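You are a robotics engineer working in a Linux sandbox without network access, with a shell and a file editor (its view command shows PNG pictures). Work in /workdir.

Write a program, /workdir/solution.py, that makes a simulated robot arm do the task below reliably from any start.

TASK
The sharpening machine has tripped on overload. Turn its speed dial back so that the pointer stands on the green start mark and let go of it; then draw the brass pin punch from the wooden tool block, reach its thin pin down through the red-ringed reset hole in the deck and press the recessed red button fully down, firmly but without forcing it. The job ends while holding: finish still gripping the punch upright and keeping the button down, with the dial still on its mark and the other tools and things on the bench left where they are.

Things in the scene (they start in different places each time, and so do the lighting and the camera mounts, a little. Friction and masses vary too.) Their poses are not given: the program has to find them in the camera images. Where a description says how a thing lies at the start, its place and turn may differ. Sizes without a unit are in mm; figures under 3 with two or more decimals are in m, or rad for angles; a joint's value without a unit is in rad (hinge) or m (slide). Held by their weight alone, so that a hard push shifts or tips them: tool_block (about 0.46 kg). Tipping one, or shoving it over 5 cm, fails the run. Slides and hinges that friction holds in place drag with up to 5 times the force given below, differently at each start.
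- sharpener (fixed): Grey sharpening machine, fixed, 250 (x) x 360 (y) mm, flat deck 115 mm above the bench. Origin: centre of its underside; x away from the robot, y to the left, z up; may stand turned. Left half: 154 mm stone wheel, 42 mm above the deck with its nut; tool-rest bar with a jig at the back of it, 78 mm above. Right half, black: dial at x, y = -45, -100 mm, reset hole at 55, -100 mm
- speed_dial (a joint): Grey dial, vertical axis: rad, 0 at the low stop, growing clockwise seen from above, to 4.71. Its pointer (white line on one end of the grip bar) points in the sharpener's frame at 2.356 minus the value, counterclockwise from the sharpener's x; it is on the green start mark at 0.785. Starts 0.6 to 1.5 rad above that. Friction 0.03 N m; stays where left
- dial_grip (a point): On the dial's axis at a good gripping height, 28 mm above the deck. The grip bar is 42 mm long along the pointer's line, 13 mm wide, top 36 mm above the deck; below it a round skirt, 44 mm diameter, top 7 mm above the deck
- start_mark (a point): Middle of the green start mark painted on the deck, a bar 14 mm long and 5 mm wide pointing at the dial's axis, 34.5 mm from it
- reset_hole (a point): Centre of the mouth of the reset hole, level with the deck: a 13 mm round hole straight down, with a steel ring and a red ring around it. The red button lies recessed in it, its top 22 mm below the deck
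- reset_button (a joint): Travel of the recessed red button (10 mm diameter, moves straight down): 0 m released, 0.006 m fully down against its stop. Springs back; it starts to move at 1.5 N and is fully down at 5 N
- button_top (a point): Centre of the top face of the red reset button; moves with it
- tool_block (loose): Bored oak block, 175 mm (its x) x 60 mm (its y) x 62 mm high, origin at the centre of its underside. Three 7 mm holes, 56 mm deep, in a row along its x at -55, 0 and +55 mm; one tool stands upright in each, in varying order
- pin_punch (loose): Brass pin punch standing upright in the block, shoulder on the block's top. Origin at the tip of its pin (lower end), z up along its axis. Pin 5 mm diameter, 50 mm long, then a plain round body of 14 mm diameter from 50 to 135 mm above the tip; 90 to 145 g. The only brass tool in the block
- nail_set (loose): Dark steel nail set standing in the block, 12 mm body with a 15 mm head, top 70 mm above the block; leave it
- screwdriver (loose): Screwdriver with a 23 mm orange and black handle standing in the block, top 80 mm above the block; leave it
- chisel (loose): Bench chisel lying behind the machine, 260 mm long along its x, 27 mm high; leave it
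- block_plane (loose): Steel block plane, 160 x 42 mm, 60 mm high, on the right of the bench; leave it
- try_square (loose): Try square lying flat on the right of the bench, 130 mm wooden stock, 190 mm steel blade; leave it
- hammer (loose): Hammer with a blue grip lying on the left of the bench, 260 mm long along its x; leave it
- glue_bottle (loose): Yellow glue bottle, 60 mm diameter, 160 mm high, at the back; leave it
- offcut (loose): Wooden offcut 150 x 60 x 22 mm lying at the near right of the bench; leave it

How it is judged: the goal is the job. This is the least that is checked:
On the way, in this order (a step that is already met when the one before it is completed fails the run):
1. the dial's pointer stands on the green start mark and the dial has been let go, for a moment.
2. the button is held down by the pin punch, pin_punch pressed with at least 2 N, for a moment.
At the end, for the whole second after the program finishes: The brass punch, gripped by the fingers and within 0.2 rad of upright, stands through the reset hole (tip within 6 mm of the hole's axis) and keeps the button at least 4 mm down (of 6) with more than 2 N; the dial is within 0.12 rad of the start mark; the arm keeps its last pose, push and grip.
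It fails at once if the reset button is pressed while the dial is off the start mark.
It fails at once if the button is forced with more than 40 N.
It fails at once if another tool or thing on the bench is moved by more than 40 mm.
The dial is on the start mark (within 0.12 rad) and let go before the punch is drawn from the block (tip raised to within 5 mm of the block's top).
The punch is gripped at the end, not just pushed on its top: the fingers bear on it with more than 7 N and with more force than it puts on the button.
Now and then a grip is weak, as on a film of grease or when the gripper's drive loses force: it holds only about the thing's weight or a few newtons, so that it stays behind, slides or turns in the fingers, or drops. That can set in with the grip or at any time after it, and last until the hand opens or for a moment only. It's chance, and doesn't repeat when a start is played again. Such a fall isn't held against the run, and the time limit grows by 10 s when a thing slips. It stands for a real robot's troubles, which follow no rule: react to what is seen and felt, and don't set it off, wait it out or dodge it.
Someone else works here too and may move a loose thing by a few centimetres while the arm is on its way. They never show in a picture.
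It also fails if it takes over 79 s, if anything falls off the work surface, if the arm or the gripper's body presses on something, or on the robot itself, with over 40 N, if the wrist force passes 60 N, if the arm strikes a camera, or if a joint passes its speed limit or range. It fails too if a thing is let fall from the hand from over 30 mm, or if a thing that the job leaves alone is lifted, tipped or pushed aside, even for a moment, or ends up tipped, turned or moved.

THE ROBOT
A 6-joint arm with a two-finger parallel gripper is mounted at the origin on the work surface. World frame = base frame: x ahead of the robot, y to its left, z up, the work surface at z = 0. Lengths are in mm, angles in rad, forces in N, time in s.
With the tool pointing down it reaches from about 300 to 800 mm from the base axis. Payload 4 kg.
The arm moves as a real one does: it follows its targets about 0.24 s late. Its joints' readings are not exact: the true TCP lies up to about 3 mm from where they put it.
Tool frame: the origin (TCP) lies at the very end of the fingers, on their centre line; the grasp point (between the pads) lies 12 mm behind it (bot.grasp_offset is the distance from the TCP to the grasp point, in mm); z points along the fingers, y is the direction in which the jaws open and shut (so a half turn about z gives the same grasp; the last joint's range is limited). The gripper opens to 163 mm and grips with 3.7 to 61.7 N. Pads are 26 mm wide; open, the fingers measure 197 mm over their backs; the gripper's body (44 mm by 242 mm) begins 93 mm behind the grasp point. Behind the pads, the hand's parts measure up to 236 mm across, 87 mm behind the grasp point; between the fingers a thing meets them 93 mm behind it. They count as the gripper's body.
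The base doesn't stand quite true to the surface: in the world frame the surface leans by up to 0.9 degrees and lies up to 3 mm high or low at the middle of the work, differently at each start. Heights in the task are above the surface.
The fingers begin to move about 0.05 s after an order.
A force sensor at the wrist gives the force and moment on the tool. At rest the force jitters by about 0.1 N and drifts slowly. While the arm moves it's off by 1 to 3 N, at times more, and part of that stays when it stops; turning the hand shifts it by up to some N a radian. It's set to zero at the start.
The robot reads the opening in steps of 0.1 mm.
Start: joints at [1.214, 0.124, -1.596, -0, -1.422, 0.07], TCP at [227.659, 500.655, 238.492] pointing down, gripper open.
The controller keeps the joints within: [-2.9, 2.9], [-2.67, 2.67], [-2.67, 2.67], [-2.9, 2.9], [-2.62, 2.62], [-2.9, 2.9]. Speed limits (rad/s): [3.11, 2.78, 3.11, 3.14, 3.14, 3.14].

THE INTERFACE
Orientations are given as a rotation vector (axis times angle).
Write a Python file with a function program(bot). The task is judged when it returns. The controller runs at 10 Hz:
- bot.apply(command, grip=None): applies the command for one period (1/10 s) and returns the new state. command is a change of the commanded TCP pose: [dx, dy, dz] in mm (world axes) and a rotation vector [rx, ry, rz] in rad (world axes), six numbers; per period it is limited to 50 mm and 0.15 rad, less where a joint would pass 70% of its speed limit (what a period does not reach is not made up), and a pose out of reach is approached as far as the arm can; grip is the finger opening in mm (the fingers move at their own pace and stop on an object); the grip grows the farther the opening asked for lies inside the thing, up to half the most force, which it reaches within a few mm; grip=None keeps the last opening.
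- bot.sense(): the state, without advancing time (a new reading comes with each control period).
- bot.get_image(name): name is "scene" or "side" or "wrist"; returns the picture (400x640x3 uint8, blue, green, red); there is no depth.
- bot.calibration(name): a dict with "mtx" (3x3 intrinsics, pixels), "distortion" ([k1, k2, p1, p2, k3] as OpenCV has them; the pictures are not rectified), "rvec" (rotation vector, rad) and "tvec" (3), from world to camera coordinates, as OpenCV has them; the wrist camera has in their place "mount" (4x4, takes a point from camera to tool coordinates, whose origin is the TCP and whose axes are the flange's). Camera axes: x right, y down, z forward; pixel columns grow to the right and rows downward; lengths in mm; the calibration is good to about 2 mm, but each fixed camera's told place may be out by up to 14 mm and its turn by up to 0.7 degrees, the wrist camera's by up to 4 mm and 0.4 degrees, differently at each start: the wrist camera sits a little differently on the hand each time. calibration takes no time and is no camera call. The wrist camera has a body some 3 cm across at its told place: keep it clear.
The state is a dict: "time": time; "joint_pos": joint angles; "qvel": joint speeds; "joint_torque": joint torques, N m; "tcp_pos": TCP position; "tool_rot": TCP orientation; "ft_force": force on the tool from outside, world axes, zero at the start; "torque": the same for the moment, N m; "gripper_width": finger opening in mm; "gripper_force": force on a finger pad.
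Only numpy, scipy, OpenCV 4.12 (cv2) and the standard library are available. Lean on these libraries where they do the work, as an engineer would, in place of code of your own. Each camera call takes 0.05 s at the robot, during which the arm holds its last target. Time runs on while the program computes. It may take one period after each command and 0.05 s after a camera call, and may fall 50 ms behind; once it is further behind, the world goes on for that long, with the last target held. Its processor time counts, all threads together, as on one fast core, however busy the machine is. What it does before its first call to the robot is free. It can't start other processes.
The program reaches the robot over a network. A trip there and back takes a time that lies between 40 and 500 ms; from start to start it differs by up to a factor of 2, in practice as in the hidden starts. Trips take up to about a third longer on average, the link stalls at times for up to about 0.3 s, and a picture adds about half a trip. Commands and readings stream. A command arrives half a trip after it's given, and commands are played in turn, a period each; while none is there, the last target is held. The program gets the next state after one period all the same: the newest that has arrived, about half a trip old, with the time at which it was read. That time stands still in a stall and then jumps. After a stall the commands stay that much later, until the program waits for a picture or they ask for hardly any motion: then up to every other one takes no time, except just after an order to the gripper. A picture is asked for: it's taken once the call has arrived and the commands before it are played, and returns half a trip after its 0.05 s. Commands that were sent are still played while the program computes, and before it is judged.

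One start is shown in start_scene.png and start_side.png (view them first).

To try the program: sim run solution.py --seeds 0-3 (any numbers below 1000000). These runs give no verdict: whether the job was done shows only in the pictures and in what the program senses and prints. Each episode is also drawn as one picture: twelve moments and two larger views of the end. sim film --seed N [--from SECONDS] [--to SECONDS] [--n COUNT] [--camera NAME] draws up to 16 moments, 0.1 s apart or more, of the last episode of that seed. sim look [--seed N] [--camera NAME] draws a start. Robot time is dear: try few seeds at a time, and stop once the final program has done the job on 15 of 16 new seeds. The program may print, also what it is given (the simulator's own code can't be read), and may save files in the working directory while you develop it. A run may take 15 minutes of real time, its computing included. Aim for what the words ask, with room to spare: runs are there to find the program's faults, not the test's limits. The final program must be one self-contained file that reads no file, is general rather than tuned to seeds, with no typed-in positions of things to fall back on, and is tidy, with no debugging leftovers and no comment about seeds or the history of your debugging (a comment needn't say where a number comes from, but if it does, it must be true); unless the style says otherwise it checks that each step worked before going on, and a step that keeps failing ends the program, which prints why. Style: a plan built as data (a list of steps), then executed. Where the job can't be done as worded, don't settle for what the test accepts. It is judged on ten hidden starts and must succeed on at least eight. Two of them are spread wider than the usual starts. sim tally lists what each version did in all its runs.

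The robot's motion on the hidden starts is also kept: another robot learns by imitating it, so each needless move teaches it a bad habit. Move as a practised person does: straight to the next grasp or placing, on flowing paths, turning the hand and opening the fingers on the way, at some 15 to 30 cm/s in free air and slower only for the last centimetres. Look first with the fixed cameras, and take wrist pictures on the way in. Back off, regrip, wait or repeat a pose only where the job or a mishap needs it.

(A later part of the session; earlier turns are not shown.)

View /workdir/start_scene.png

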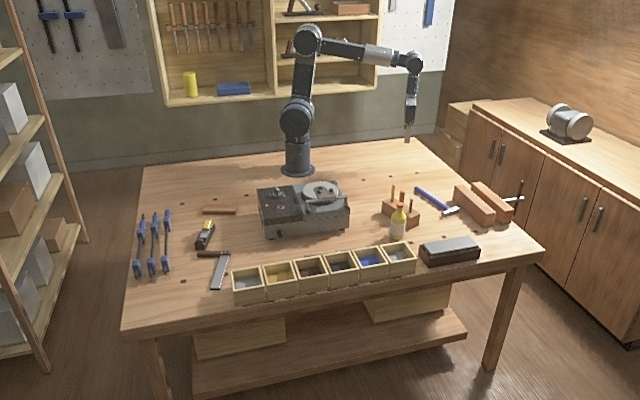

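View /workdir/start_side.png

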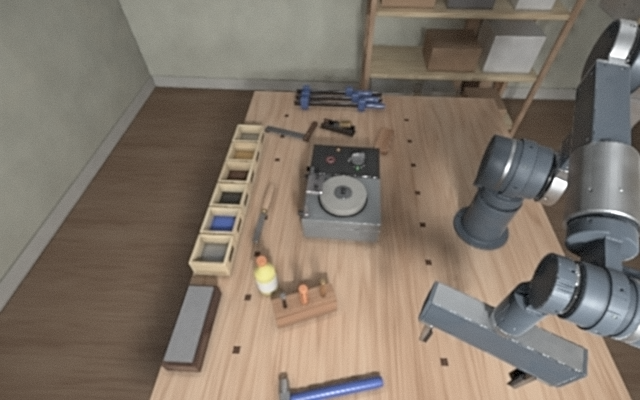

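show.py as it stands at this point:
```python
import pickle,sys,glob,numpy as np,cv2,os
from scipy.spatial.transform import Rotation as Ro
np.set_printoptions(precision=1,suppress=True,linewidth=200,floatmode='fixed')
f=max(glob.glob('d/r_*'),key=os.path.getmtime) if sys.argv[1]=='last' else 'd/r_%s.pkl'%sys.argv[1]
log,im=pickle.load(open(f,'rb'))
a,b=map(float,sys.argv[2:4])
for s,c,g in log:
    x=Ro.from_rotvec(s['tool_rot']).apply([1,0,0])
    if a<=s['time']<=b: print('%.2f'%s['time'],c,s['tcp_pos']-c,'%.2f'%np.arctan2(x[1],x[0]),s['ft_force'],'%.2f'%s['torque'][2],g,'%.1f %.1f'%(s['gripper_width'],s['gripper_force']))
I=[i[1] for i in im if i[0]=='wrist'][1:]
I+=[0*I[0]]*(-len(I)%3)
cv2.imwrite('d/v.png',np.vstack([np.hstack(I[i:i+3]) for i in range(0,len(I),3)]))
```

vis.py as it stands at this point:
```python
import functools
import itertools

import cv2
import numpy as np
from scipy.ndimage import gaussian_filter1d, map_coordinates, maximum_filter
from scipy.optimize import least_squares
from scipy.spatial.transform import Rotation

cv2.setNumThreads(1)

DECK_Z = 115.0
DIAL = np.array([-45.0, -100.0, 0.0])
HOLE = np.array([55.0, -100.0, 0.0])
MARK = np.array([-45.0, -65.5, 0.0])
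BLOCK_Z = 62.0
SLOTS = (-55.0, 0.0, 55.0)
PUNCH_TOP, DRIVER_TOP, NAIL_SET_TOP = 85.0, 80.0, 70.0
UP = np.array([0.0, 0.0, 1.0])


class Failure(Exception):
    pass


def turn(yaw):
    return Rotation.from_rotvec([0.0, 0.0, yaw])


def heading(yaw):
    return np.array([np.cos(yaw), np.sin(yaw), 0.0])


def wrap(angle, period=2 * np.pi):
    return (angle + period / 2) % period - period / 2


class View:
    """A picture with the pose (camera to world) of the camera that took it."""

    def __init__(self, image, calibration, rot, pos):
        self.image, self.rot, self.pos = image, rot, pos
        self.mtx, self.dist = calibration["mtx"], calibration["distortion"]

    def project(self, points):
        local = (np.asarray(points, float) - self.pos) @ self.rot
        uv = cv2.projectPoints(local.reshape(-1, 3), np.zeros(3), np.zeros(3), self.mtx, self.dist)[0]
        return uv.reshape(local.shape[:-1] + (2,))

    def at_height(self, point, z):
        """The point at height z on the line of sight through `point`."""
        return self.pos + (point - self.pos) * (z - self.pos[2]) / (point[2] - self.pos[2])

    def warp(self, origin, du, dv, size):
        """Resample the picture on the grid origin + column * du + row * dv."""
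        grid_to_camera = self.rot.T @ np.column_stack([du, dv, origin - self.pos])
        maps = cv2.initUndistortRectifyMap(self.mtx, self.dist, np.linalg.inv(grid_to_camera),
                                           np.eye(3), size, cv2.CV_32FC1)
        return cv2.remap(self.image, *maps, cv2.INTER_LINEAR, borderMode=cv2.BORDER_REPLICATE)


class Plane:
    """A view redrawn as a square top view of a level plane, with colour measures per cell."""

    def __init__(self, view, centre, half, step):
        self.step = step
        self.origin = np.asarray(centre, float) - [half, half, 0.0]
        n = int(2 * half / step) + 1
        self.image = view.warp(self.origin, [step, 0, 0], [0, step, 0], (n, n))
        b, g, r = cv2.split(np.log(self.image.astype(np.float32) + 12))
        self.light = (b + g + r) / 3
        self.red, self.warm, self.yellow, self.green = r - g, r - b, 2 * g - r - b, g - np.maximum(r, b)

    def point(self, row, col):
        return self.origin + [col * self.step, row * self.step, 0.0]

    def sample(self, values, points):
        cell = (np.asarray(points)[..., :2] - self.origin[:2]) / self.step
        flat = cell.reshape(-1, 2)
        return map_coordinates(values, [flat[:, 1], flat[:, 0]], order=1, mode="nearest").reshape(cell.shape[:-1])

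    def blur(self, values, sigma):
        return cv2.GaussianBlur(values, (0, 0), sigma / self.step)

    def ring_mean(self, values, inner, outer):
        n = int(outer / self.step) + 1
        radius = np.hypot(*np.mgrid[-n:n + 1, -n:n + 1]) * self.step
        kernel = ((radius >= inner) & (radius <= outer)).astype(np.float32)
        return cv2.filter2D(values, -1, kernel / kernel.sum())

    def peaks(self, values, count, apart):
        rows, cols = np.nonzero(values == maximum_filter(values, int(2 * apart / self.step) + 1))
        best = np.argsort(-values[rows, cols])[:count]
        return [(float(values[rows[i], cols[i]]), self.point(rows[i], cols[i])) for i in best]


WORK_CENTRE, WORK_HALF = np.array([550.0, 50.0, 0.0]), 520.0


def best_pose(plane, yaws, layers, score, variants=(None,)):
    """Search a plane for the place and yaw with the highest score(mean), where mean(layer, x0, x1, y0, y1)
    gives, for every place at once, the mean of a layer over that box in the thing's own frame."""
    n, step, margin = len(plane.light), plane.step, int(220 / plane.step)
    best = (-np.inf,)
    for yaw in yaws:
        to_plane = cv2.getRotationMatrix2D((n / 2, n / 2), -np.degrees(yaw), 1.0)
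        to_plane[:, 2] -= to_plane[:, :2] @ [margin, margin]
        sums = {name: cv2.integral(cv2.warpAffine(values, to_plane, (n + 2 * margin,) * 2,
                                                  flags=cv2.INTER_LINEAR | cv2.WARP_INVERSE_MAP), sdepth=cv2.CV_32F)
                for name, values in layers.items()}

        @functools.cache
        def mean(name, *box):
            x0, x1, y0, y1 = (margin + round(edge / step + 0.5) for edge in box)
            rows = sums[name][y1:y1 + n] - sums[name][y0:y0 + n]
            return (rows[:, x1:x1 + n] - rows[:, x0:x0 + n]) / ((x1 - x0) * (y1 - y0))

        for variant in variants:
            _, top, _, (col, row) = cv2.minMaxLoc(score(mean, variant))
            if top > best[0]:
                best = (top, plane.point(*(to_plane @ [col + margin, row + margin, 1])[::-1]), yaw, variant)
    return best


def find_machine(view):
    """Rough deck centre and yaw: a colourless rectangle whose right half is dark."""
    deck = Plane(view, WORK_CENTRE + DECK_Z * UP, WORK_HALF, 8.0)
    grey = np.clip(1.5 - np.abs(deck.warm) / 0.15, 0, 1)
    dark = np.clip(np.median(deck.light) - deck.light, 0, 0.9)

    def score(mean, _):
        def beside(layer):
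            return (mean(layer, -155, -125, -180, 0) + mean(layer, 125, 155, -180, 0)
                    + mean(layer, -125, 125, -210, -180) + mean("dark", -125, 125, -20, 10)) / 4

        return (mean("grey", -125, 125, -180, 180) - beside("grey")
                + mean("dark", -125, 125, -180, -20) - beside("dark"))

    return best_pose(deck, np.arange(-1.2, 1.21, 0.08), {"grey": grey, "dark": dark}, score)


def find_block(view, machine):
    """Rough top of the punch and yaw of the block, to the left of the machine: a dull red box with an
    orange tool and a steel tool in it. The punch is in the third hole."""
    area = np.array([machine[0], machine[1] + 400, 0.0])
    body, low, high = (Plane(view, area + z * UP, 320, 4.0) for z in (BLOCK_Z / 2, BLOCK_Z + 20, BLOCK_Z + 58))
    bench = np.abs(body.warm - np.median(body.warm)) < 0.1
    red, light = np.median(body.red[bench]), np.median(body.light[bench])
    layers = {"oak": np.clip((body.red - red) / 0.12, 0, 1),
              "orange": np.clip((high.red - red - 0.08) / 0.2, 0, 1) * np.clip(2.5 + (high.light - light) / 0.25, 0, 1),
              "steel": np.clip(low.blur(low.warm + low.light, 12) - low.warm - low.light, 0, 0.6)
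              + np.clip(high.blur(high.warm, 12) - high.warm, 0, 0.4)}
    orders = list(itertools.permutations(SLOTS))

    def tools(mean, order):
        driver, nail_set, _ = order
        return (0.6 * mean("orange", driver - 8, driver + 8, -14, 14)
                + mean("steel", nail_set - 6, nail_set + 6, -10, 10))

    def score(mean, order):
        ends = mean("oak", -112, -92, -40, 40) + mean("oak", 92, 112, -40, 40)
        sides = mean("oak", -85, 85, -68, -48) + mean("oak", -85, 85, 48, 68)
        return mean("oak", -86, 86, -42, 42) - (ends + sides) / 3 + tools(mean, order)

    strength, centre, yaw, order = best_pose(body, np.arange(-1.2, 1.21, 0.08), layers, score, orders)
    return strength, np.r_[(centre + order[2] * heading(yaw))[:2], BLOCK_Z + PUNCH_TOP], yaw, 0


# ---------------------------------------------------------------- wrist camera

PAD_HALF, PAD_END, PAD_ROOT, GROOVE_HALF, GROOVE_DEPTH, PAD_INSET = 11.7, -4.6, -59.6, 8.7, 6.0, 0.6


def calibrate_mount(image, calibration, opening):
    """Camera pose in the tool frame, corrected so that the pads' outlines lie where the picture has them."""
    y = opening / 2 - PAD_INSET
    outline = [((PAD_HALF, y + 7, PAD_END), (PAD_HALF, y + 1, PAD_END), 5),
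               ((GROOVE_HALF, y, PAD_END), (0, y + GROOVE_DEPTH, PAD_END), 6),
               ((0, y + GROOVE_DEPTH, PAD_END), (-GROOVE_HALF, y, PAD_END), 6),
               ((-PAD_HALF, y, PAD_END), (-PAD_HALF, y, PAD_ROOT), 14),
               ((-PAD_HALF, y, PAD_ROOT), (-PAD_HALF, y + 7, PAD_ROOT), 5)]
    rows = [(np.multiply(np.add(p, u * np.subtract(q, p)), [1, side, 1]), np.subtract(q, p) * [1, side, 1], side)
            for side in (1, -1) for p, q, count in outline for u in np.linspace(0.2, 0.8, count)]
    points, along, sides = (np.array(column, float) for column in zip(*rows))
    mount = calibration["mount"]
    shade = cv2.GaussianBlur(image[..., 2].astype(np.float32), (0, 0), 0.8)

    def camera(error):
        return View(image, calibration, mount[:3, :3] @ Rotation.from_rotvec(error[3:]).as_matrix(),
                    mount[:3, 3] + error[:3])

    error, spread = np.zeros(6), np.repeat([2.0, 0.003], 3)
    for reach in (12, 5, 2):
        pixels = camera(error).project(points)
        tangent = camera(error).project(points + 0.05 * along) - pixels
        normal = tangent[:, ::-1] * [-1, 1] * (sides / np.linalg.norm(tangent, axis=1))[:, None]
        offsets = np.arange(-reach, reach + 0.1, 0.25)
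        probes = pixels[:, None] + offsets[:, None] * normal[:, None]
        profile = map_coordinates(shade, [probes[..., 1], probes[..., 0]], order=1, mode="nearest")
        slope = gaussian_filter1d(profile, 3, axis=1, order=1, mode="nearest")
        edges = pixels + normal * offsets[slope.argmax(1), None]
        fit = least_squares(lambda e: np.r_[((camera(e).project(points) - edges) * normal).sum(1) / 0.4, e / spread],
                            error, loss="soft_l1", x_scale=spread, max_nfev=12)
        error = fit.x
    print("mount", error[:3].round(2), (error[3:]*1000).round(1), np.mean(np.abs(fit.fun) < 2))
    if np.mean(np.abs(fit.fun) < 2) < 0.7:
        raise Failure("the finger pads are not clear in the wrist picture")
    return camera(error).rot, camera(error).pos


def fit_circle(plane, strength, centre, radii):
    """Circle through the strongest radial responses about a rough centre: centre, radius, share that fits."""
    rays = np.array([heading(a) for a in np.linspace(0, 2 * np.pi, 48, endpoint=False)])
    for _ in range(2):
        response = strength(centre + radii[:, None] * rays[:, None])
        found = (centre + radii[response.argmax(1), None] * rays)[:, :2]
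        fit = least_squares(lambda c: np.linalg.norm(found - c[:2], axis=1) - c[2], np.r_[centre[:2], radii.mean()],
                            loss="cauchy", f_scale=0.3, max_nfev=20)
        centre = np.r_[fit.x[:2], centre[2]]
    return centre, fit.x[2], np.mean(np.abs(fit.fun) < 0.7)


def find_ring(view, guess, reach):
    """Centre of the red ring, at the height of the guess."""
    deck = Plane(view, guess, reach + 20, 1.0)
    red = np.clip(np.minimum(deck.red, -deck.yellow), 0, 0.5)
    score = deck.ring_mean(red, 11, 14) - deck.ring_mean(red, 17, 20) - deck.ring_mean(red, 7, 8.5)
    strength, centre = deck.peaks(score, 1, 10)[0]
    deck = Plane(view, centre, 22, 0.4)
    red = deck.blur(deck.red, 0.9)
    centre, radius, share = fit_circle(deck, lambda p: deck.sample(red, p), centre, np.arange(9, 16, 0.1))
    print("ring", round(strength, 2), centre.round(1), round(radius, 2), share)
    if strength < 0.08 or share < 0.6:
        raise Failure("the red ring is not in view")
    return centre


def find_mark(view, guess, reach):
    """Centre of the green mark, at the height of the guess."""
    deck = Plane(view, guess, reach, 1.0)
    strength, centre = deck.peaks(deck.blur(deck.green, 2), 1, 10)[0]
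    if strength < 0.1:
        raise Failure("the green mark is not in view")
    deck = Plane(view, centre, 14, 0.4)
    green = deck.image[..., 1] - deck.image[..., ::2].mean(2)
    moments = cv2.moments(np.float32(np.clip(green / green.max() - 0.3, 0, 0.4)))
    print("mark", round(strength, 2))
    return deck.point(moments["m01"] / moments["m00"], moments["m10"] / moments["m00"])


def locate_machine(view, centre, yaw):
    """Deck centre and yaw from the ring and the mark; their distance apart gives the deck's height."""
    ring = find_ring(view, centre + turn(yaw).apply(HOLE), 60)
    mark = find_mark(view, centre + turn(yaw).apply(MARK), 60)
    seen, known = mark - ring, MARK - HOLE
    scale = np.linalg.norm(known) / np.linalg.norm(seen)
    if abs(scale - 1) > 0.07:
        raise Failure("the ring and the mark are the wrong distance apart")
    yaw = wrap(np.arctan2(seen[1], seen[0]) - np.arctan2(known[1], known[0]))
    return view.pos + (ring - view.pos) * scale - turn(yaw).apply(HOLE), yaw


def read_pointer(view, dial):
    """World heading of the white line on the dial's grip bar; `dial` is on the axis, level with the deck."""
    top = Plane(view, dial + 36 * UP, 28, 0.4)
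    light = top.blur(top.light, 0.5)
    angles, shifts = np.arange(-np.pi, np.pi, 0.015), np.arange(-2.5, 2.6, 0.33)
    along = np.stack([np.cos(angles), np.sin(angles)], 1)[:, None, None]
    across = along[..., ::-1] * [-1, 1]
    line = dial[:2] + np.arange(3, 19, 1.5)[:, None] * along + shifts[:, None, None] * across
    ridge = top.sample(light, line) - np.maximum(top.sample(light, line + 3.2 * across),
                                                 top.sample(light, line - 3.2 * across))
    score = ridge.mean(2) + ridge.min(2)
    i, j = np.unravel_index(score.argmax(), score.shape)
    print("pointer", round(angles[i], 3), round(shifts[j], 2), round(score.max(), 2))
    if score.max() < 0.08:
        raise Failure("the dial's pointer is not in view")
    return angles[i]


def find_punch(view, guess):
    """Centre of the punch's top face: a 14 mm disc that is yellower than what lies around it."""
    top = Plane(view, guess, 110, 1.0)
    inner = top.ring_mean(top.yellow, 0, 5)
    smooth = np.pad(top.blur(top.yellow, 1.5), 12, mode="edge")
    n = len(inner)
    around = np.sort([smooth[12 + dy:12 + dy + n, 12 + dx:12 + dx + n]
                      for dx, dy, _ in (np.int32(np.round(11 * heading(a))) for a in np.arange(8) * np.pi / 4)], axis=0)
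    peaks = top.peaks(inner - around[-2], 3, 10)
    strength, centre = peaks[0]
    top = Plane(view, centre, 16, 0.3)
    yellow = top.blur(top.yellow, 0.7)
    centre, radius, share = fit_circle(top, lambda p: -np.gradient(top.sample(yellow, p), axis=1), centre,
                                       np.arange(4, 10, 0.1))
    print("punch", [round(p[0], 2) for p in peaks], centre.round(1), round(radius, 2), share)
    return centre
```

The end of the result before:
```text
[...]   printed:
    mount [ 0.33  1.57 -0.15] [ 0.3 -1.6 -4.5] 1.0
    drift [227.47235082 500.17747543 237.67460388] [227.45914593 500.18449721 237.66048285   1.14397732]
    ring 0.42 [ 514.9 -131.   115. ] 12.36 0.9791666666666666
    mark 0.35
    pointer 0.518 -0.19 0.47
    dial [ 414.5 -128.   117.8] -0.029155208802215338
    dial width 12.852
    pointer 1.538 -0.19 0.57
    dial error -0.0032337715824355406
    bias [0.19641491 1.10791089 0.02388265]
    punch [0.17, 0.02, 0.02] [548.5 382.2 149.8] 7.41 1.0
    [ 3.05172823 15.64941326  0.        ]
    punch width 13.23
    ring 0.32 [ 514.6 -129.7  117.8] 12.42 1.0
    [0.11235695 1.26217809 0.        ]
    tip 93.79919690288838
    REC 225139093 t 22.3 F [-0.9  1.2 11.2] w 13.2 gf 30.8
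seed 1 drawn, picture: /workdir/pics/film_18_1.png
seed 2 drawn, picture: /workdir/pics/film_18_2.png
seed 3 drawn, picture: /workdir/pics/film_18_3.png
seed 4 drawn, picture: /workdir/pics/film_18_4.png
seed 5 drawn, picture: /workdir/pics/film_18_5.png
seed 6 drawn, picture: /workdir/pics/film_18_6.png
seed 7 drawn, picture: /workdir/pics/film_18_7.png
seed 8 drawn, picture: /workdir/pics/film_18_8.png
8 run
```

```bash
cd /workdir; cat > sheet.py <<'E'
import pickle,sys,glob,numpy as np,cv2,os
rows=[]
for f in sorted(glob.glob('d/r_*'),key=os.path.getmtime)[-int(sys.argv[1]):]:
    log,im=pickle.load(open(f,'rb'));I=[i[1] for i in im if i[0]=='wrist']
    z=lambda a:cv2.resize(a[175:315,240:340],(240,336),interpolation=cv2.INTER_CUBIC)
    rows.append(np.vstack([I[3][0:300,200:440],z(I[4]),z(I[-1])]));print(f)
cv2.imwrite('d/v.png',np.hstack(rows))
E
python3 sheet.py 8; python3 show.py 225135452 4.5 7.6 >d/t; python3 sheet.py 8 >/dev/null; cat d/t;
```

View /workdir/d/v.png

View /workdir/pics/film_18_6.png

```text
d/r_225108534.pkl
d/r_225108690.pkl
d/r_225110780.pkl
d/r_225111419.pkl
d/r_225134931.pkl
d/r_225135452.pkl
d/r_225138013.pkl
d/r_225139093.pkl
4.52 [ 412.8 -107.4  182.3] [-2.3  1.9 33.4] 0.21 [-0.2 -0.8  0.5] 0.01 38 38.1 0.0
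4.62 [ 414.0 -108.0  170.8] [-2.4  1.9 35.9] 0.16 [ 0.3 -0.3  0.4] 0.03 38 38.1 0.0
4.72 [ 414.5 -108.2  160.5] [-1.4  1.4 35.6] 0.10 [ 0.1 -0.2  0.5] 0.01 38 38.1 0.0
4.82 [ 414.5 -108.3  152.9] [-0.2  0.8 31.8] 0.05 [ 0.7 -0.3  0.4] 0.01 38 38.1 0.0
4.92 [ 414.5 -108.3  146.5] [ 0.7  0.3 27.3] 0.01 [ 0.8 -0.3 -0.2] 0.03 38 38.1 0.0
5.02 [ 414.5 -108.3  140.3] [ 0.9  0.1 23.7] -0.01 [ 0.6 -0.1  0.3] 0.01 38 38.1 0.0
5.12 [ 414.5 -108.3  136.1] [ 0.6  0.1 19.4] -0.03 [ 0.8 -0.7 -0.2] 0.00 38 38.1 0.0
5.22 [ 414.5 -108.3  134.9] [ 0.4  0.0 13.5] -0.03 [-0.1 -0.4 -0.3] 0.02 38 38.1 0.0
5.32 [ 414.5 -108.3  134.9] [0.2 0.1 7.7] -0.03 [ 0.5 -0.5 -0.2] 0.03 38 38.1 0.0
5.41 [ 414.5 -108.3  134.9] [0.0 0.1 4.0] -0.04 [ 0.4 -0.4 -0.2] 0.03 5 38.1 0.0
5.52 [ 414.5 -108.3  134.9] [0.1 0.1 2.0] -0.04 [ 0.4 -0.5  0.4] -0.00 5 30.0 0.0
5.62 [ 414.5 -108.3  134.9] [0.4 1.2 1.4] -0.04 [-3.8 33.7 17.9] 0.09 5 12.9 32.6
5.72 [ 414.5 -108.3  134.9] [0.4 1.4 1.4] -0.04 [-6.8  8.3 21.6] 0.04 5 12.9 30.8
5.81 [ 414.5 -108.3  135.5] [0.4 1.4 0.8] -0.04 [-6.9  8.2 21.5] 0.05 5 12.9 30.8
5.92 [ 414.5 -108.3  135.5] [0.4 1.4 0.8] -0.04 [-6.8  8.2 21.6] 0.05 5 12.9 30.8
6.02 [ 414.5 -108.3  135.5] [0.4 1.4 0.8] -0.04 [-6.8  8.2 21.6] 0.07 5 12.9 30.8
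6.12 [ 414.5 -108.3  135.5] [0.4 1.4 0.8] -0.03 [-7.0  8.2 21.6] -0.01 5 12.9 30.8
6.22 [ 414.5 -108.3  135.5] [0.4 1.4 0.8] -0.02 [-6.9  8.4 21.6] 0.01 5 12.9 30.8
6.32 [ 414.5 -108.3  135.5] [0.4 1.4 0.8] 0.01 [-6.5  8.4 21.2] 0.00 5 12.9 30.8
6.42 [ 414.5 -108.3  135.5] [0.4 1.4 0.8] 0.06 [-6.5  8.2 21.4] 0.00 5 12.9 30.8
6.51 [ 414.5 -108.3  135.5] [0.4 1.4 0.8] 0.12 [-6.3  8.2 20.5] -0.00 5 12.9 30.8
6.62 [ 414.5 -108.3  135.5] [0.4 1.4 0.8] 0.22 [-5.8  6.9 20.2] 0.00 5 12.9 30.8
6.72 [ 414.5 -108.3  135.5] [0.4 1.4 0.8] 0.31 [-5.3  7.4 20.3] -0.02 5 12.9 30.8
6.82 [ 414.5 -108.3  135.5] [0.4 1.4 0.8] 0.41 [-4.7  6.8 20.3] -0.02 5 12.9 30.9
6.92 [ 414.5 -108.3  135.5] [0.4 1.4 0.8] 0.52 [-4.6  6.1 19.7] -0.01 5 12.9 30.9
7.02 [ 414.5 -108.3  135.5] [0.4 1.4 0.8] 0.62 [-4.2  6.2 19.3] -0.03 5 12.9 30.9
7.12 [ 414.5 -108.3  135.5] [0.4 1.4 0.8] 0.73 [-3.7  6.4 18.8] -0.04 5 12.9 30.9
7.22 [ 414.5 -108.3  135.5] [0.5 1.4 0.8] 0.83 [-2.8  5.7 18.0] -0.03 5 12.9 30.9
7.32 [ 414.5 -108.3  135.5] [0.5 1.4 0.8] 0.94 [-2.6  6.2 18.4] -0.01 5 12.9 30.9
7.42 [ 414.5 -108.3  135.5] [0.5 1.4 0.8] 1.04 [-1.8  6.2 18.0] -0.04 5 12.9 30.9
7.52 [ 414.5 -108.3  135.5] [0.5 1.4 0.8] 1.13 [-1.4  5.2 16.9] -0.04 5 12.9 30.9
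```

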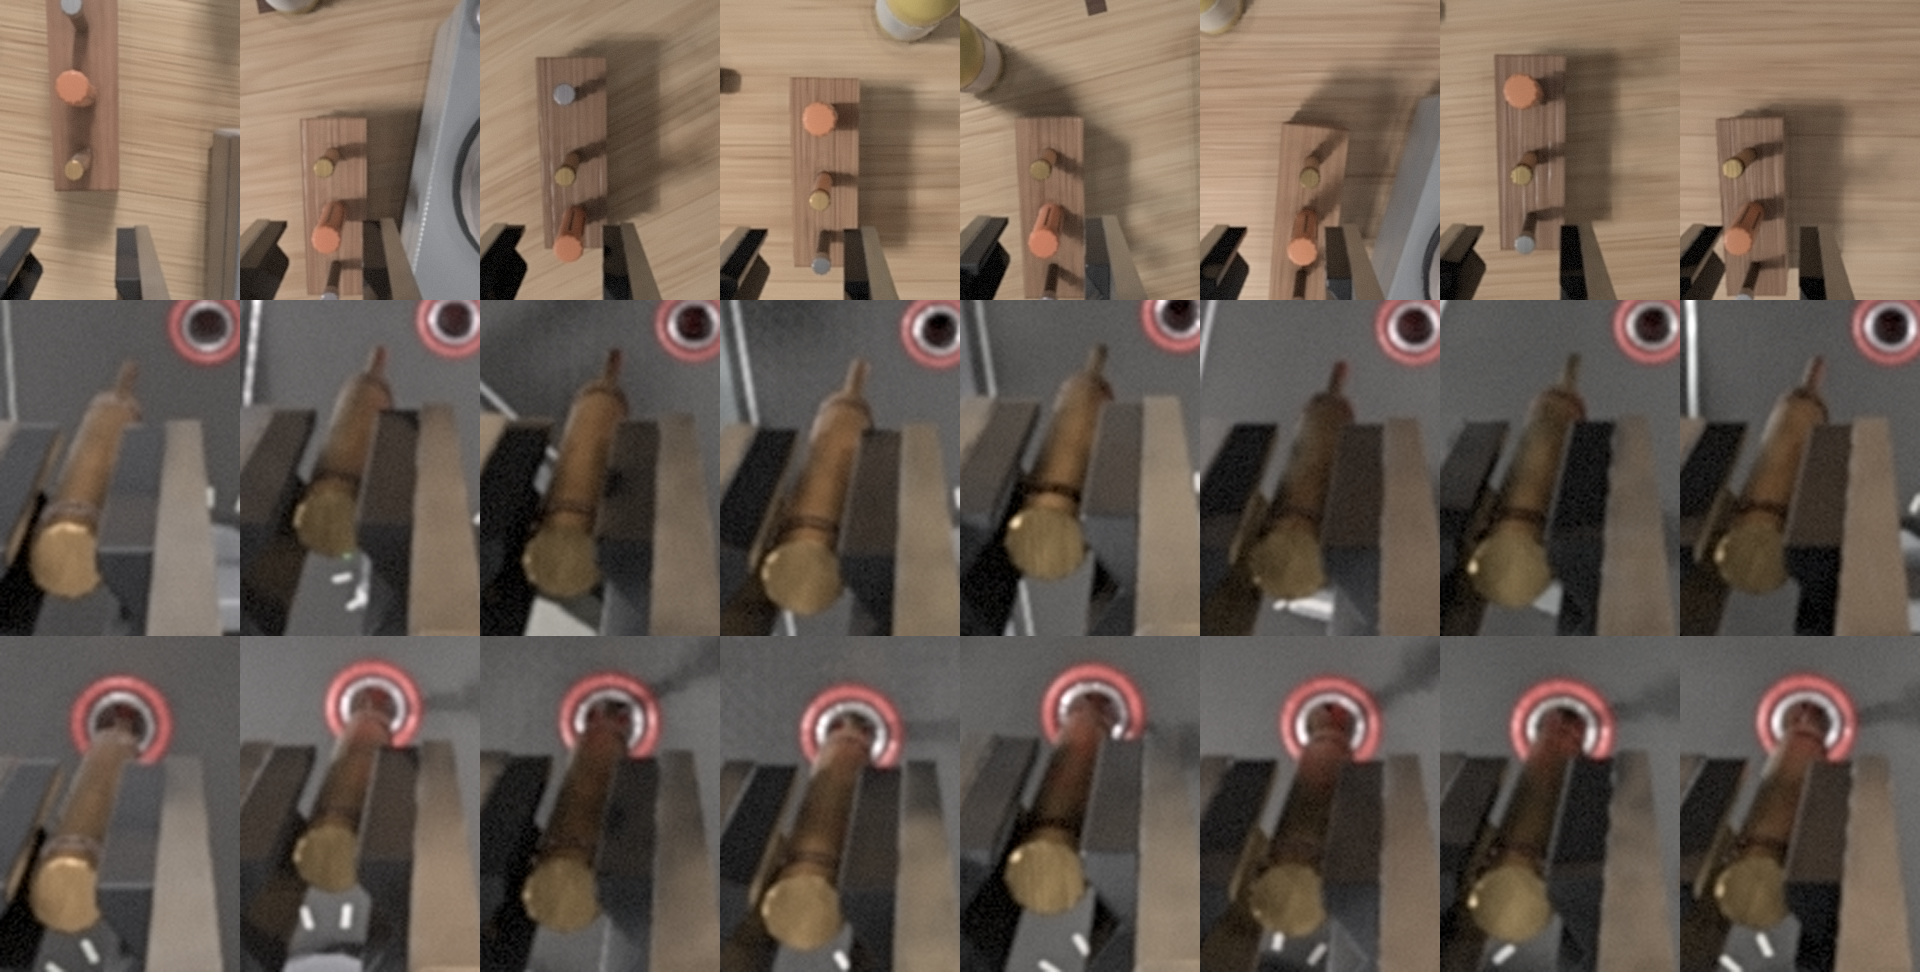

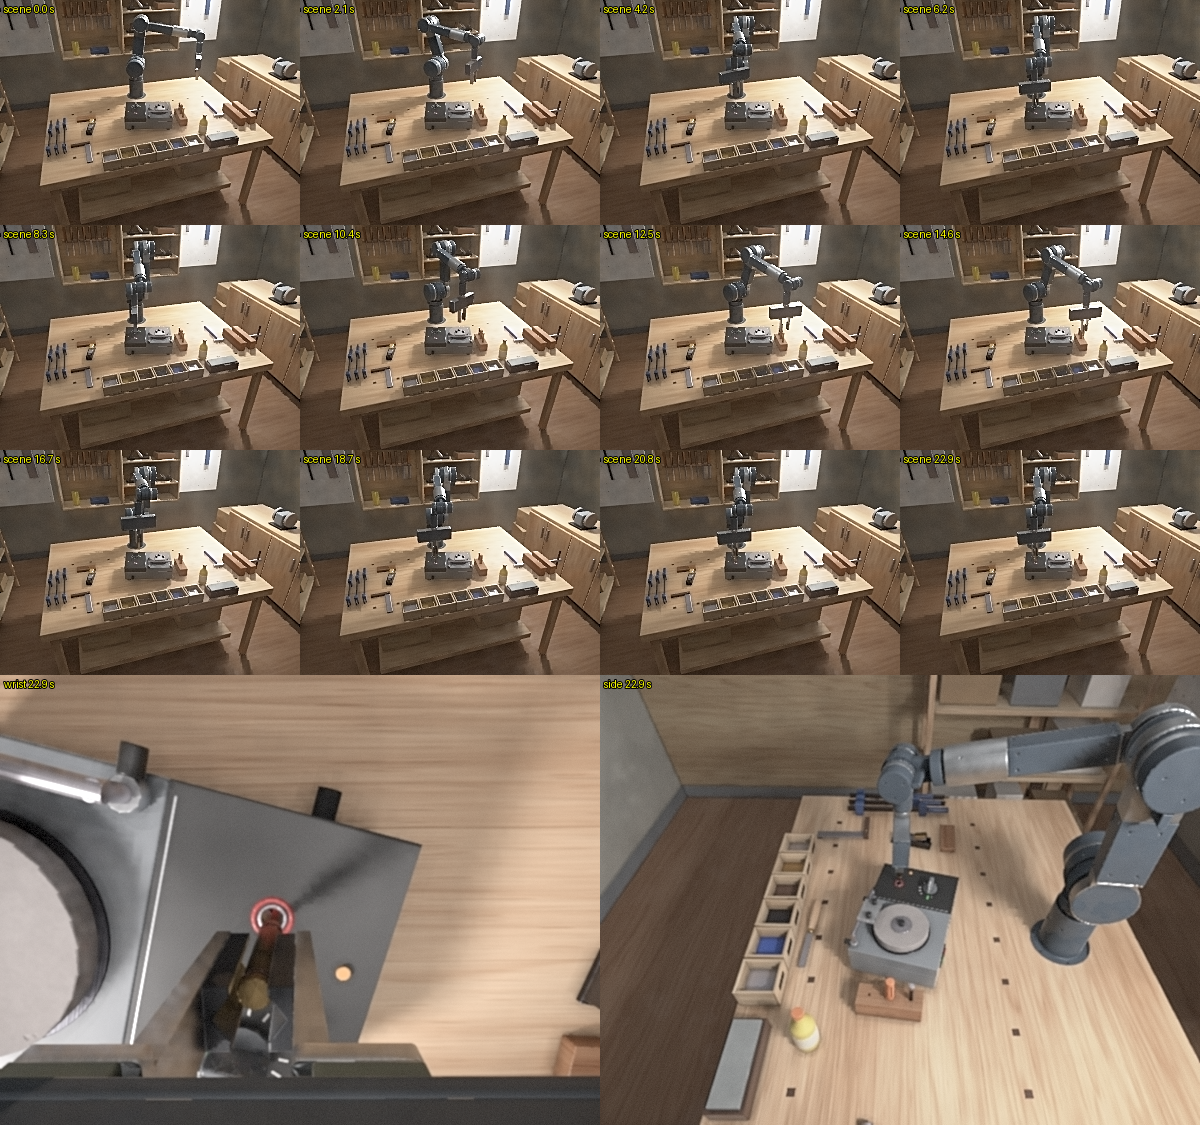

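```bash
cd /workdir; cat >> vis.py <<'E'


def find_held_punch(view):
    """Top and tip of the punch between the fingers; `view` and the result are in the tool frame."""
    level = Plane(view, [0.0, 0.0, -42.0], 34, 0.4)
    yellow = level.blur(level.yellow + 0.5 * level.warm, 0.6)
    rim = np.array([heading(a) for a in np.linspace(0.6 * np.pi, 1.4 * np.pi, 15)])
    # Candidates for the top face's centre (x, y, distance behind the TCP), scored by its free rim.
    tops = np.array(list(itertools.product(np.arange(-6, 6.1, 0.5), [-0.4, 0, 0.4], -np.arange(4.0, 72.0))))

    def seen(radius):
        points = tops[:, None] + radius * rim
        return level.sample(yellow, view.pos + (points - view.pos) * (-42 - view.pos[2]) / (points[..., 2:] - view.pos[2]))

    edge = np.clip(seen(6.0) - seen(8.0), -0.3, 0.3).mean(1)
    best = np.argmax(edge - 0.002 * tops[:, 0] ** 2)
    top = tops[best]
    low = Plane(view, [0.0, 0.0, top[2] + 135], 45, 0.5)
    xs = np.arange(40, -30, -0.25)
    strip = np.stack(np.meshgrid(xs, np.arange(-3, 3.1, 0.5), indexing="ij"), -1)
    warm = low.sample(low.blur(low.warm, 0.9), strip)
    profile = (warm - np.median(warm[xs > 10])).max(1)
    solid = minimum_filter1d(profile, 24, origin=-12) > 0.1
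    end = solid.argmax()
    tip = np.array([xs[end] - 2.5, strip[0, warm[end + 10].argmax(), 1], top[2] + 135])
    print("held", round(edge[best], 2), top, tip, profile[end+10].round(2))
    return top, tip
E
sed -i 's/maximum_filter$/maximum_filter, minimum_filter1d/' vis.py
cat > t3.py <<'E'
from vis import *
import pickle,glob,os,time,io,contextlib
for f in sorted(glob.glob('d/r_*')):
    log,im=pickle.load(open(f,'rb'));W=[i for i in im if i[0]=='wrist'];c=W[0][3]
    with contextlib.redirect_stdout(io.StringIO()):
        R,T=calibrate_mount(W[0][1],c,163.3)
    def V(w):
        Rt=Rotation.from_rotvec(w[2]['tool_rot']).as_matrix();return View(w[1],c,Rt@R,w[2]['tcp_pos']+Rt@T)
    with contextlib.redirect_stdout(io.StringIO()):
        s=im[0];Rs=Rotation.from_rotvec(s[3]['rvec']).as_matrix().T
        _,m,y,_=find_machine(View(s[1],s[3],Rs,-Rs@s[3]['tvec']));m,y=locate_machine(V(W[1]),m,y)
    t=time.time();find_held_punch(View(W[4][1],c,R,T))
    g=np.array([l[0]['gripper_force'] for l in log if l[2]==0 and l[0]['gripper_width']<14])
    print('      touch',round(log[-1][0]['tcp_pos'][2]-m[2]+28,1),round(time.time()-t,3),g[1:].min().round(1))
E
python3 t3.py
```

```text
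held 0.17 [  0.5  -0.4 -36. ] [-0.75  1.   99.  ] 0.3
      touch 95.4 0.022 30.8
held 0.19 [  2.   -0.4 -44. ] [-2.25  1.   91.  ] 0.2
      touch 92.8 0.019 30.8
held 0.15 [  0.5  -0.4 -34. ] [ -2.75   0.5  101.  ] 0.29
      touch 100.2 0.021 8.2
held 0.2 [  1.5  -0.4 -45. ] [ 1.  0. 90.] 0.35
      touch 92.8 0.019 30.8
held 0.21 [  4.   -0.4 -52. ] [ 2.  1. 83.] 0.27
      touch 86.9 0.019 30.8
held 0.25 [  2.5  -0.4 -49. ] [-0.75  0.   86.  ] 0.22
      touch 87.2 0.019 30.8
held 0.19 [  0.   -0.4 -40. ] [-3.25  0.5  95.  ] 0.35
      touch 92.1 0.019 30.8
held 0.22 [  2.5  -0.4 -49. ] [ 0.25  0.5  86.  ] 0.22
      touch 85.5 0.02 30.8
held 0.19 [  1.5  -0.4 -42. ] [-1.5  1.5 93. ] 0.28
      touch 93.8 0.019 30.8
```

```bash
cd /workdir; python3 show.py 225108690 11.5 30
```

```text
11.51 [603.7 252.6 163.2] [-18.2   1.2  43.5] -0.16 [0.3 1.2 0.1] -0.01 38 38.1 0.0
11.61 [604.5 252.7 152.0] [-12.8   1.4  42.6] -0.16 [-0.2  0.8  0.4] 0.01 38 38.1 0.0
11.71 [604.5 252.7 142.5] [-7.1  1.0 37.7] -0.16 [ 0.3  1.1 -0.4] -0.02 38 38.1 0.0
11.81 [604.5 252.7 133.0] [-2.1  1.2 35.0] -0.16 [0.6 0.7 0.4] -0.02 38 38.1 0.0
11.92 [604.5 252.7 123.5] [ 0.3  1.3 33.2] -0.16 [-0.1  0.6  0.6] -0.01 38 38.1 0.0
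12.01 [604.5 252.7 115.0] [ 0.4  1.0 32.0] -0.16 [0.1 0.1 0.5] -0.00 38 38.1 0.0
12.11 [604.5 252.7 110.1] [ 0.3  0.7 27.0] -0.16 [ 0.1  0.5 -0.0] -0.01 38 38.1 0.0
12.21 [604.5 252.7 108.8] [ 0.3  0.6 18.7] -0.16 [-0.3  0.7  0.1] 0.01 38 38.1 0.0
12.32 [604.5 252.7 108.8] [ 0.1  0.4 10.1] -0.16 [-0.3  0.9  0.2] -0.01 38 38.1 0.0
12.41 [604.5 252.7 108.8] [-0.0  0.3  5.3] -0.16 [ 0.0  0.5 -0.2] -0.02 0 38.1 0.0
12.51 [604.5 252.7 108.8] [0.1 0.4 3.0] -0.16 [0.2 0.4 0.0] -0.02 0 32.5 0.0
12.61 [604.5 252.7 108.8] [0.4 0.5 2.3] -0.16 [ 0.2  0.9 -0.0] 0.00 0 15.1 0.6
12.71 [604.5 252.7 108.8] [0.6 0.6 2.2] -0.16 [-0.6  0.4  3.3] -0.01 0 13.2 30.8
12.81 [604.5 252.7 108.8] [0.7 0.6 2.1] -0.16 [-0.7  0.0  6.4] 0.00 0 13.2 30.8
12.92 [604.5 252.7 110.2] [0.7 0.6 0.8] -0.16 [-1.0 -0.2  7.8] -0.01 0 13.2 30.8
13.01 [604.5 252.7 115.4] [ 0.8  0.6 -4.5] -0.16 [-0.9 -0.1  7.9] -0.02 0 13.2 30.8
13.11 [604.5 252.7 124.7] [  0.7   0.6 -13.8] -0.16 [-0.9 -0.2  7.7] -0.02 0 13.2 30.8
13.21 [604.5 252.7 135.4] [  0.5   0.5 -24.5] -0.16 [0.5 1.2 6.7] -0.03 0 13.2 30.8
13.32 [604.5 252.7 146.2] [ -1.9  -0.6 -33.5] -0.16 [ 0.7  1.1 -2.1] 0.00 0 13.2 30.8
13.42 [604.5 252.7 156.9] [ -2.0  -0.7 -35.6] -0.16 [ 0.3  1.2 -1.6] -0.01 0 13.2 30.8
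13.51 [604.5 252.7 168.3] [ -0.5   0.0 -35.4] -0.16 [-0.2  0.3 -0.7] -0.00 0 13.7 8.2
13.62 [604.5 252.7 182.7] [  0.3   0.4 -36.7] -0.16 [-0.7  0.5 -1.6] -0.00 0 13.2 30.9
13.72 [604.5 252.7 202.3] [  0.3   0.4 -45.3] -0.16 [-0.4  0.1 -1.6] -0.01 0 13.2 30.9
13.81 [604.5 252.7 226.4] [  0.2   0.3 -58.5] -0.16 [ 0.1  0.2 -1.9] -0.02 0 13.2 30.8
13.91 [604.4 252.0 252.7] [  0.2   1.0 -69.8] -0.16 [ 0.0  0.8 -2.2] -0.01 0 13.2 30.8
14.01 [603.9 248.0 277.9] [  1.0   5.1 -76.0] -0.16 [-0.4  1.1 -1.0] 0.00 0 13.2 30.8
14.11 [602.5 238.3 298.8] [  2.6  14.7 -74.4] -0.16 [ 1.1  1.7 -1.8] -0.00 0 13.2 30.8
14.21 [600.4 223.0 313.6] [  4.9  28.5 -64.9] -0.16 [ 0.2  0.7 -0.9] -0.00 0 13.2 30.8
14.31 [597.4 201.7 322.7] [  7.7  45.4 -50.6] -0.16 [-0.1  1.5 -1.7] -0.02 0 13.2 30.8
14.41 [593.9 176.4 326.4] [ 10.2  61.6 -34.0] -0.16 [ 0.7  0.6 -0.3] 0.00 0 13.2 30.8
14.51 [590.2 150.3 326.8] [ 12.0  73.0 -19.0] -0.16 [ 0.2  0.4 -0.6] -0.01 0 13.2 30.8
14.61 [586.6 124.1 326.8] [13.9 79.4 -6.9] -0.16 [ 0.3  0.8 -0.0] -0.01 0 13.2 30.8
14.71 [582.9  98.0 326.8] [13.9 81.8 -1.3] -0.16 [-0.6  1.5 -1.3] -0.01 0 13.2 30.8
14.82 [579.3  71.9 326.8] [13.1 80.6  1.3] -0.16 [-0.1  0.2 -1.4] -0.01 0 13.2 30.8
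14.92 [575.7  45.7 326.8] [12.3 80.9  2.4] -0.16 [ 0.9  0.9 -1.6] -0.00 0 13.2 30.8
15.01 [572.0  19.6 326.8] [12.2 83.2  2.9] -0.16 [ 0.4  0.4 -1.1] 0.00 0 13.2 30.8
15.11 [568.4  -6.5 326.8] [12.1 83.3  3.1] -0.16 [-0.3  1.3 -1.5] 0.00 0 13.2 30.8
15.21 [564.8 -32.1 325.9] [12.0 82.9  4.1] -0.16 [ 0.7  0.7 -1.3] -0.02 0 13.2 30.8
15.31 [561.7 -54.1 321.1] [11.4 78.9  8.9] -0.16 [ 0.9  0.7 -1.3] 0.01 0 13.2 30.8
15.41 [559.5 -69.9 310.7] [10.0 68.9 19.0] -0.16 [ 0.3  0.0 -0.9] -0.00 0 13.2 30.8
15.52 [558.2 -79.6 295.7] [ 7.8 52.2 31.9] -0.16 [-0.2 -0.0 -0.9] 0.01 0 13.2 30.8
15.61 [557.6 -83.8 280.8] [ 5.8 37.3 41.9] -0.16 [ 0.0  0.4 -0.6] -0.01 0 13.2 30.8
15.71 [557.4 -84.9 270.4] [ 3.8 22.1 42.8] -0.16 [-0.1 -0.7 -0.4] -0.02 0 13.2 30.8
15.81 [557.4 -85.0 265.1] [ 2.1 11.6 34.7] -0.16 [-0.5  0.3 -1.2] -0.01 0 13.2 30.8
15.91 [557.4 -85.0 263.8] [ 0.6  5.8 23.5] -0.16 [-0.1  0.2 -1.6] -0.01 0 13.2 30.8
16.01 [557.4 -85.0 263.8] [ 0.0  3.0 13.6] -0.16 [-0.1 -0.1 -1.6] -0.01 0 13.2 30.8
16.11 [557.4 -85.0 263.8] [0.0 1.8 7.1] -0.16 [ 0.0  0.5 -1.6] -0.01 0 13.2 30.8
16.22 [557.4 -85.0 263.8] [0.3 1.1 3.7] -0.16 [-0.1  0.6 -1.3] -0.02 0 13.2 30.8
16.49 [557.3 -85.8 262.9] [0.6 1.3 2.6] -0.16 [-0.1  0.4 -0.8] -0.00 0 13.2 30.8
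16.59 [556.8 -88.9 259.0] [1.0 4.3 6.0] -0.16 [ 0.1  0.5 -1.0] 0.00 0 13.2 30.8
16.70 [555.7 -94.9 251.4] [ 2.0  9.9 13.0] -0.16 [ 0.3  0.7 -0.8] -0.01 0 13.2 30.8
16.80 [ 554.4 -102.9  240.2] [ 3.3 16.3 22.2] -0.16 [ 0.1  0.9 -0.4] 0.01 0 13.2 30.8
16.89 [ 553.4 -108.6  228.4] [ 3.8 18.7 29.9] -0.16 [-0.0  1.1 -0.4] -0.00 0 13.2 30.8
16.99 [ 553.1 -110.3  219.7] [ 3.1 14.9 30.9] -0.16 [ 0.1  0.8 -0.5] -0.02 0 13.2 30.8
17.09 [ 553.1 -110.5  214.1] [ 1.7  9.1 26.6] -0.16 [ 0.3  0.6 -1.1] -0.00 0 13.2 30.8
17.19 [ 553.1 -110.5  209.4] [ 0.6  4.7 21.6] -0.16 [ 0.2  0.6 -0.9] -0.01 0 13.2 30.8
17.29 [ 553.1 -110.5  204.6] [ 0.1  2.3 18.4] -0.16 [-0.3  0.4 -0.8] 0.01 0 13.2 30.8
17.39 [ 553.1 -110.5  201.1] [ 0.2  1.3 15.9] -0.16 [ 0.2  0.5 -0.8] 0.01 0 13.2 30.8
17.49 [ 553.1 -110.5  199.8] [ 0.4  0.9 12.1] -0.16 [ 0.3  0.7 -1.1] -0.01 0 13.2 30.8
17.60 [ 553.1 -110.5  199.8] [0.3 0.8 7.2] -0.16 [ 0.2  0.5 -1.0] -0.02 0 13.2 30.8
17.69 [ 553.1 -110.5  199.8] [0.1 0.7 4.1] -0.16 [ 0.3  0.7 -1.1] -0.01 0 13.2 30.8
17.79 [ 553.1 -110.5  198.6] [0.1 0.6 3.5] -0.16 [ 0.2  0.7 -1.1] -0.01 0 13.2 30.8
17.89 [ 553.1 -110.5  197.4] [0.3 0.5 4.1] -0.16 [ 0.0  0.8 -1.0] -0.02 0 13.2 30.8
18.00 [ 553.1 -110.5  196.2] [0.5 0.4 4.6] -0.16 [ 0.1  0.8 -0.9] 0.00 0 13.2 30.8
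18.09 [ 553.1 -110.5  195.0] [0.4 0.4 4.8] -0.16 [ 0.2  0.3 -0.8] -0.01 0 13.2 30.8
18.19 [ 553.1 -110.5  193.8] [0.4 0.5 4.8] -0.16 [0.1 0.5 1.0] -0.01 0 13.2 30.8
18.29 [ 553.1 -110.5  193.0] [0.4 0.5 4.6] -0.16 [-0.1  0.5  1.2] -0.01 0 13.2 30.8
18.40 [ 553.1 -110.5  192.1] [0.4 0.5 4.2] -0.16 [-0.1  0.4  2.4] -0.01 0 13.2 30.8
18.49 [ 553.1 -110.5  192.0] [0.4 0.5 3.3] -0.16 [-0.0  0.5  2.8] -0.01 0 13.2 30.8
18.59 [ 553.1 -110.5  191.4] [0.4 0.5 3.0] -0.16 [-0.2  0.5  3.3] -0.01 0 13.2 30.8
18.70 [ 553.1 -110.5  190.9] [0.3 0.5 2.7] -0.16 [-0.2  0.5  3.8] -0.01 0 13.2 30.8
18.79 [ 553.1 -110.5  190.7] [0.5 0.5 2.5] -0.16 [-0.2  0.6  7.6] -0.04 0 13.2 30.8
18.89 [ 553.1 -110.5  190.7] [0.7 0.5 2.5] -0.16 [-0.3  0.5  8.9] -0.00 0 13.2 30.8
18.99 [ 553.1 -110.5  190.7] [0.9 0.4 2.5] -0.16 [-0.3  0.5 10.8] -0.01 0 13.2 30.8
19.10 [ 553.1 -110.5  190.7] [1.0 0.4 2.4] -0.16 [-0.3  0.5 11.6] -0.01 0 13.2 30.8
19.20 [ 553.1 -110.5  190.7] [1.1 0.4 2.4] -0.16 [-0.4  0.5 11.9] -0.00 0 13.2 30.8
19.30 [ 553.1 -110.5  190.7] [1.1 0.4 2.3] -0.16 [-0.4  0.5 11.9] -0.01 0 13.2 30.8
19.39 [ 553.1 -110.5  190.8] [1.1 0.4 2.3] -0.16 [-0.4  0.6 12.1] -0.02 0 13.2 30.8
19.49 [ 553.1 -110.5  190.8] [1.1 0.4 2.3] -0.16 [-0.3  0.5 12.0] -0.02 0 13.2 30.8
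19.59 [ 553.1 -110.5  190.8] [1.1 0.4 2.2] -0.16 [-0.3  0.7 11.9] -0.00 0 13.2 30.8
19.70 [ 553.1 -110.5  190.9] [1.1 0.4 2.2] -0.16 [-0.5  0.4 11.9] 0.00 0 13.2 30.8
19.79 [ 553.1 -110.5  190.9] [1.1 0.4 2.1] -0.16 [-0.4  0.6 12.1] -0.02 0 13.2 30.8
```

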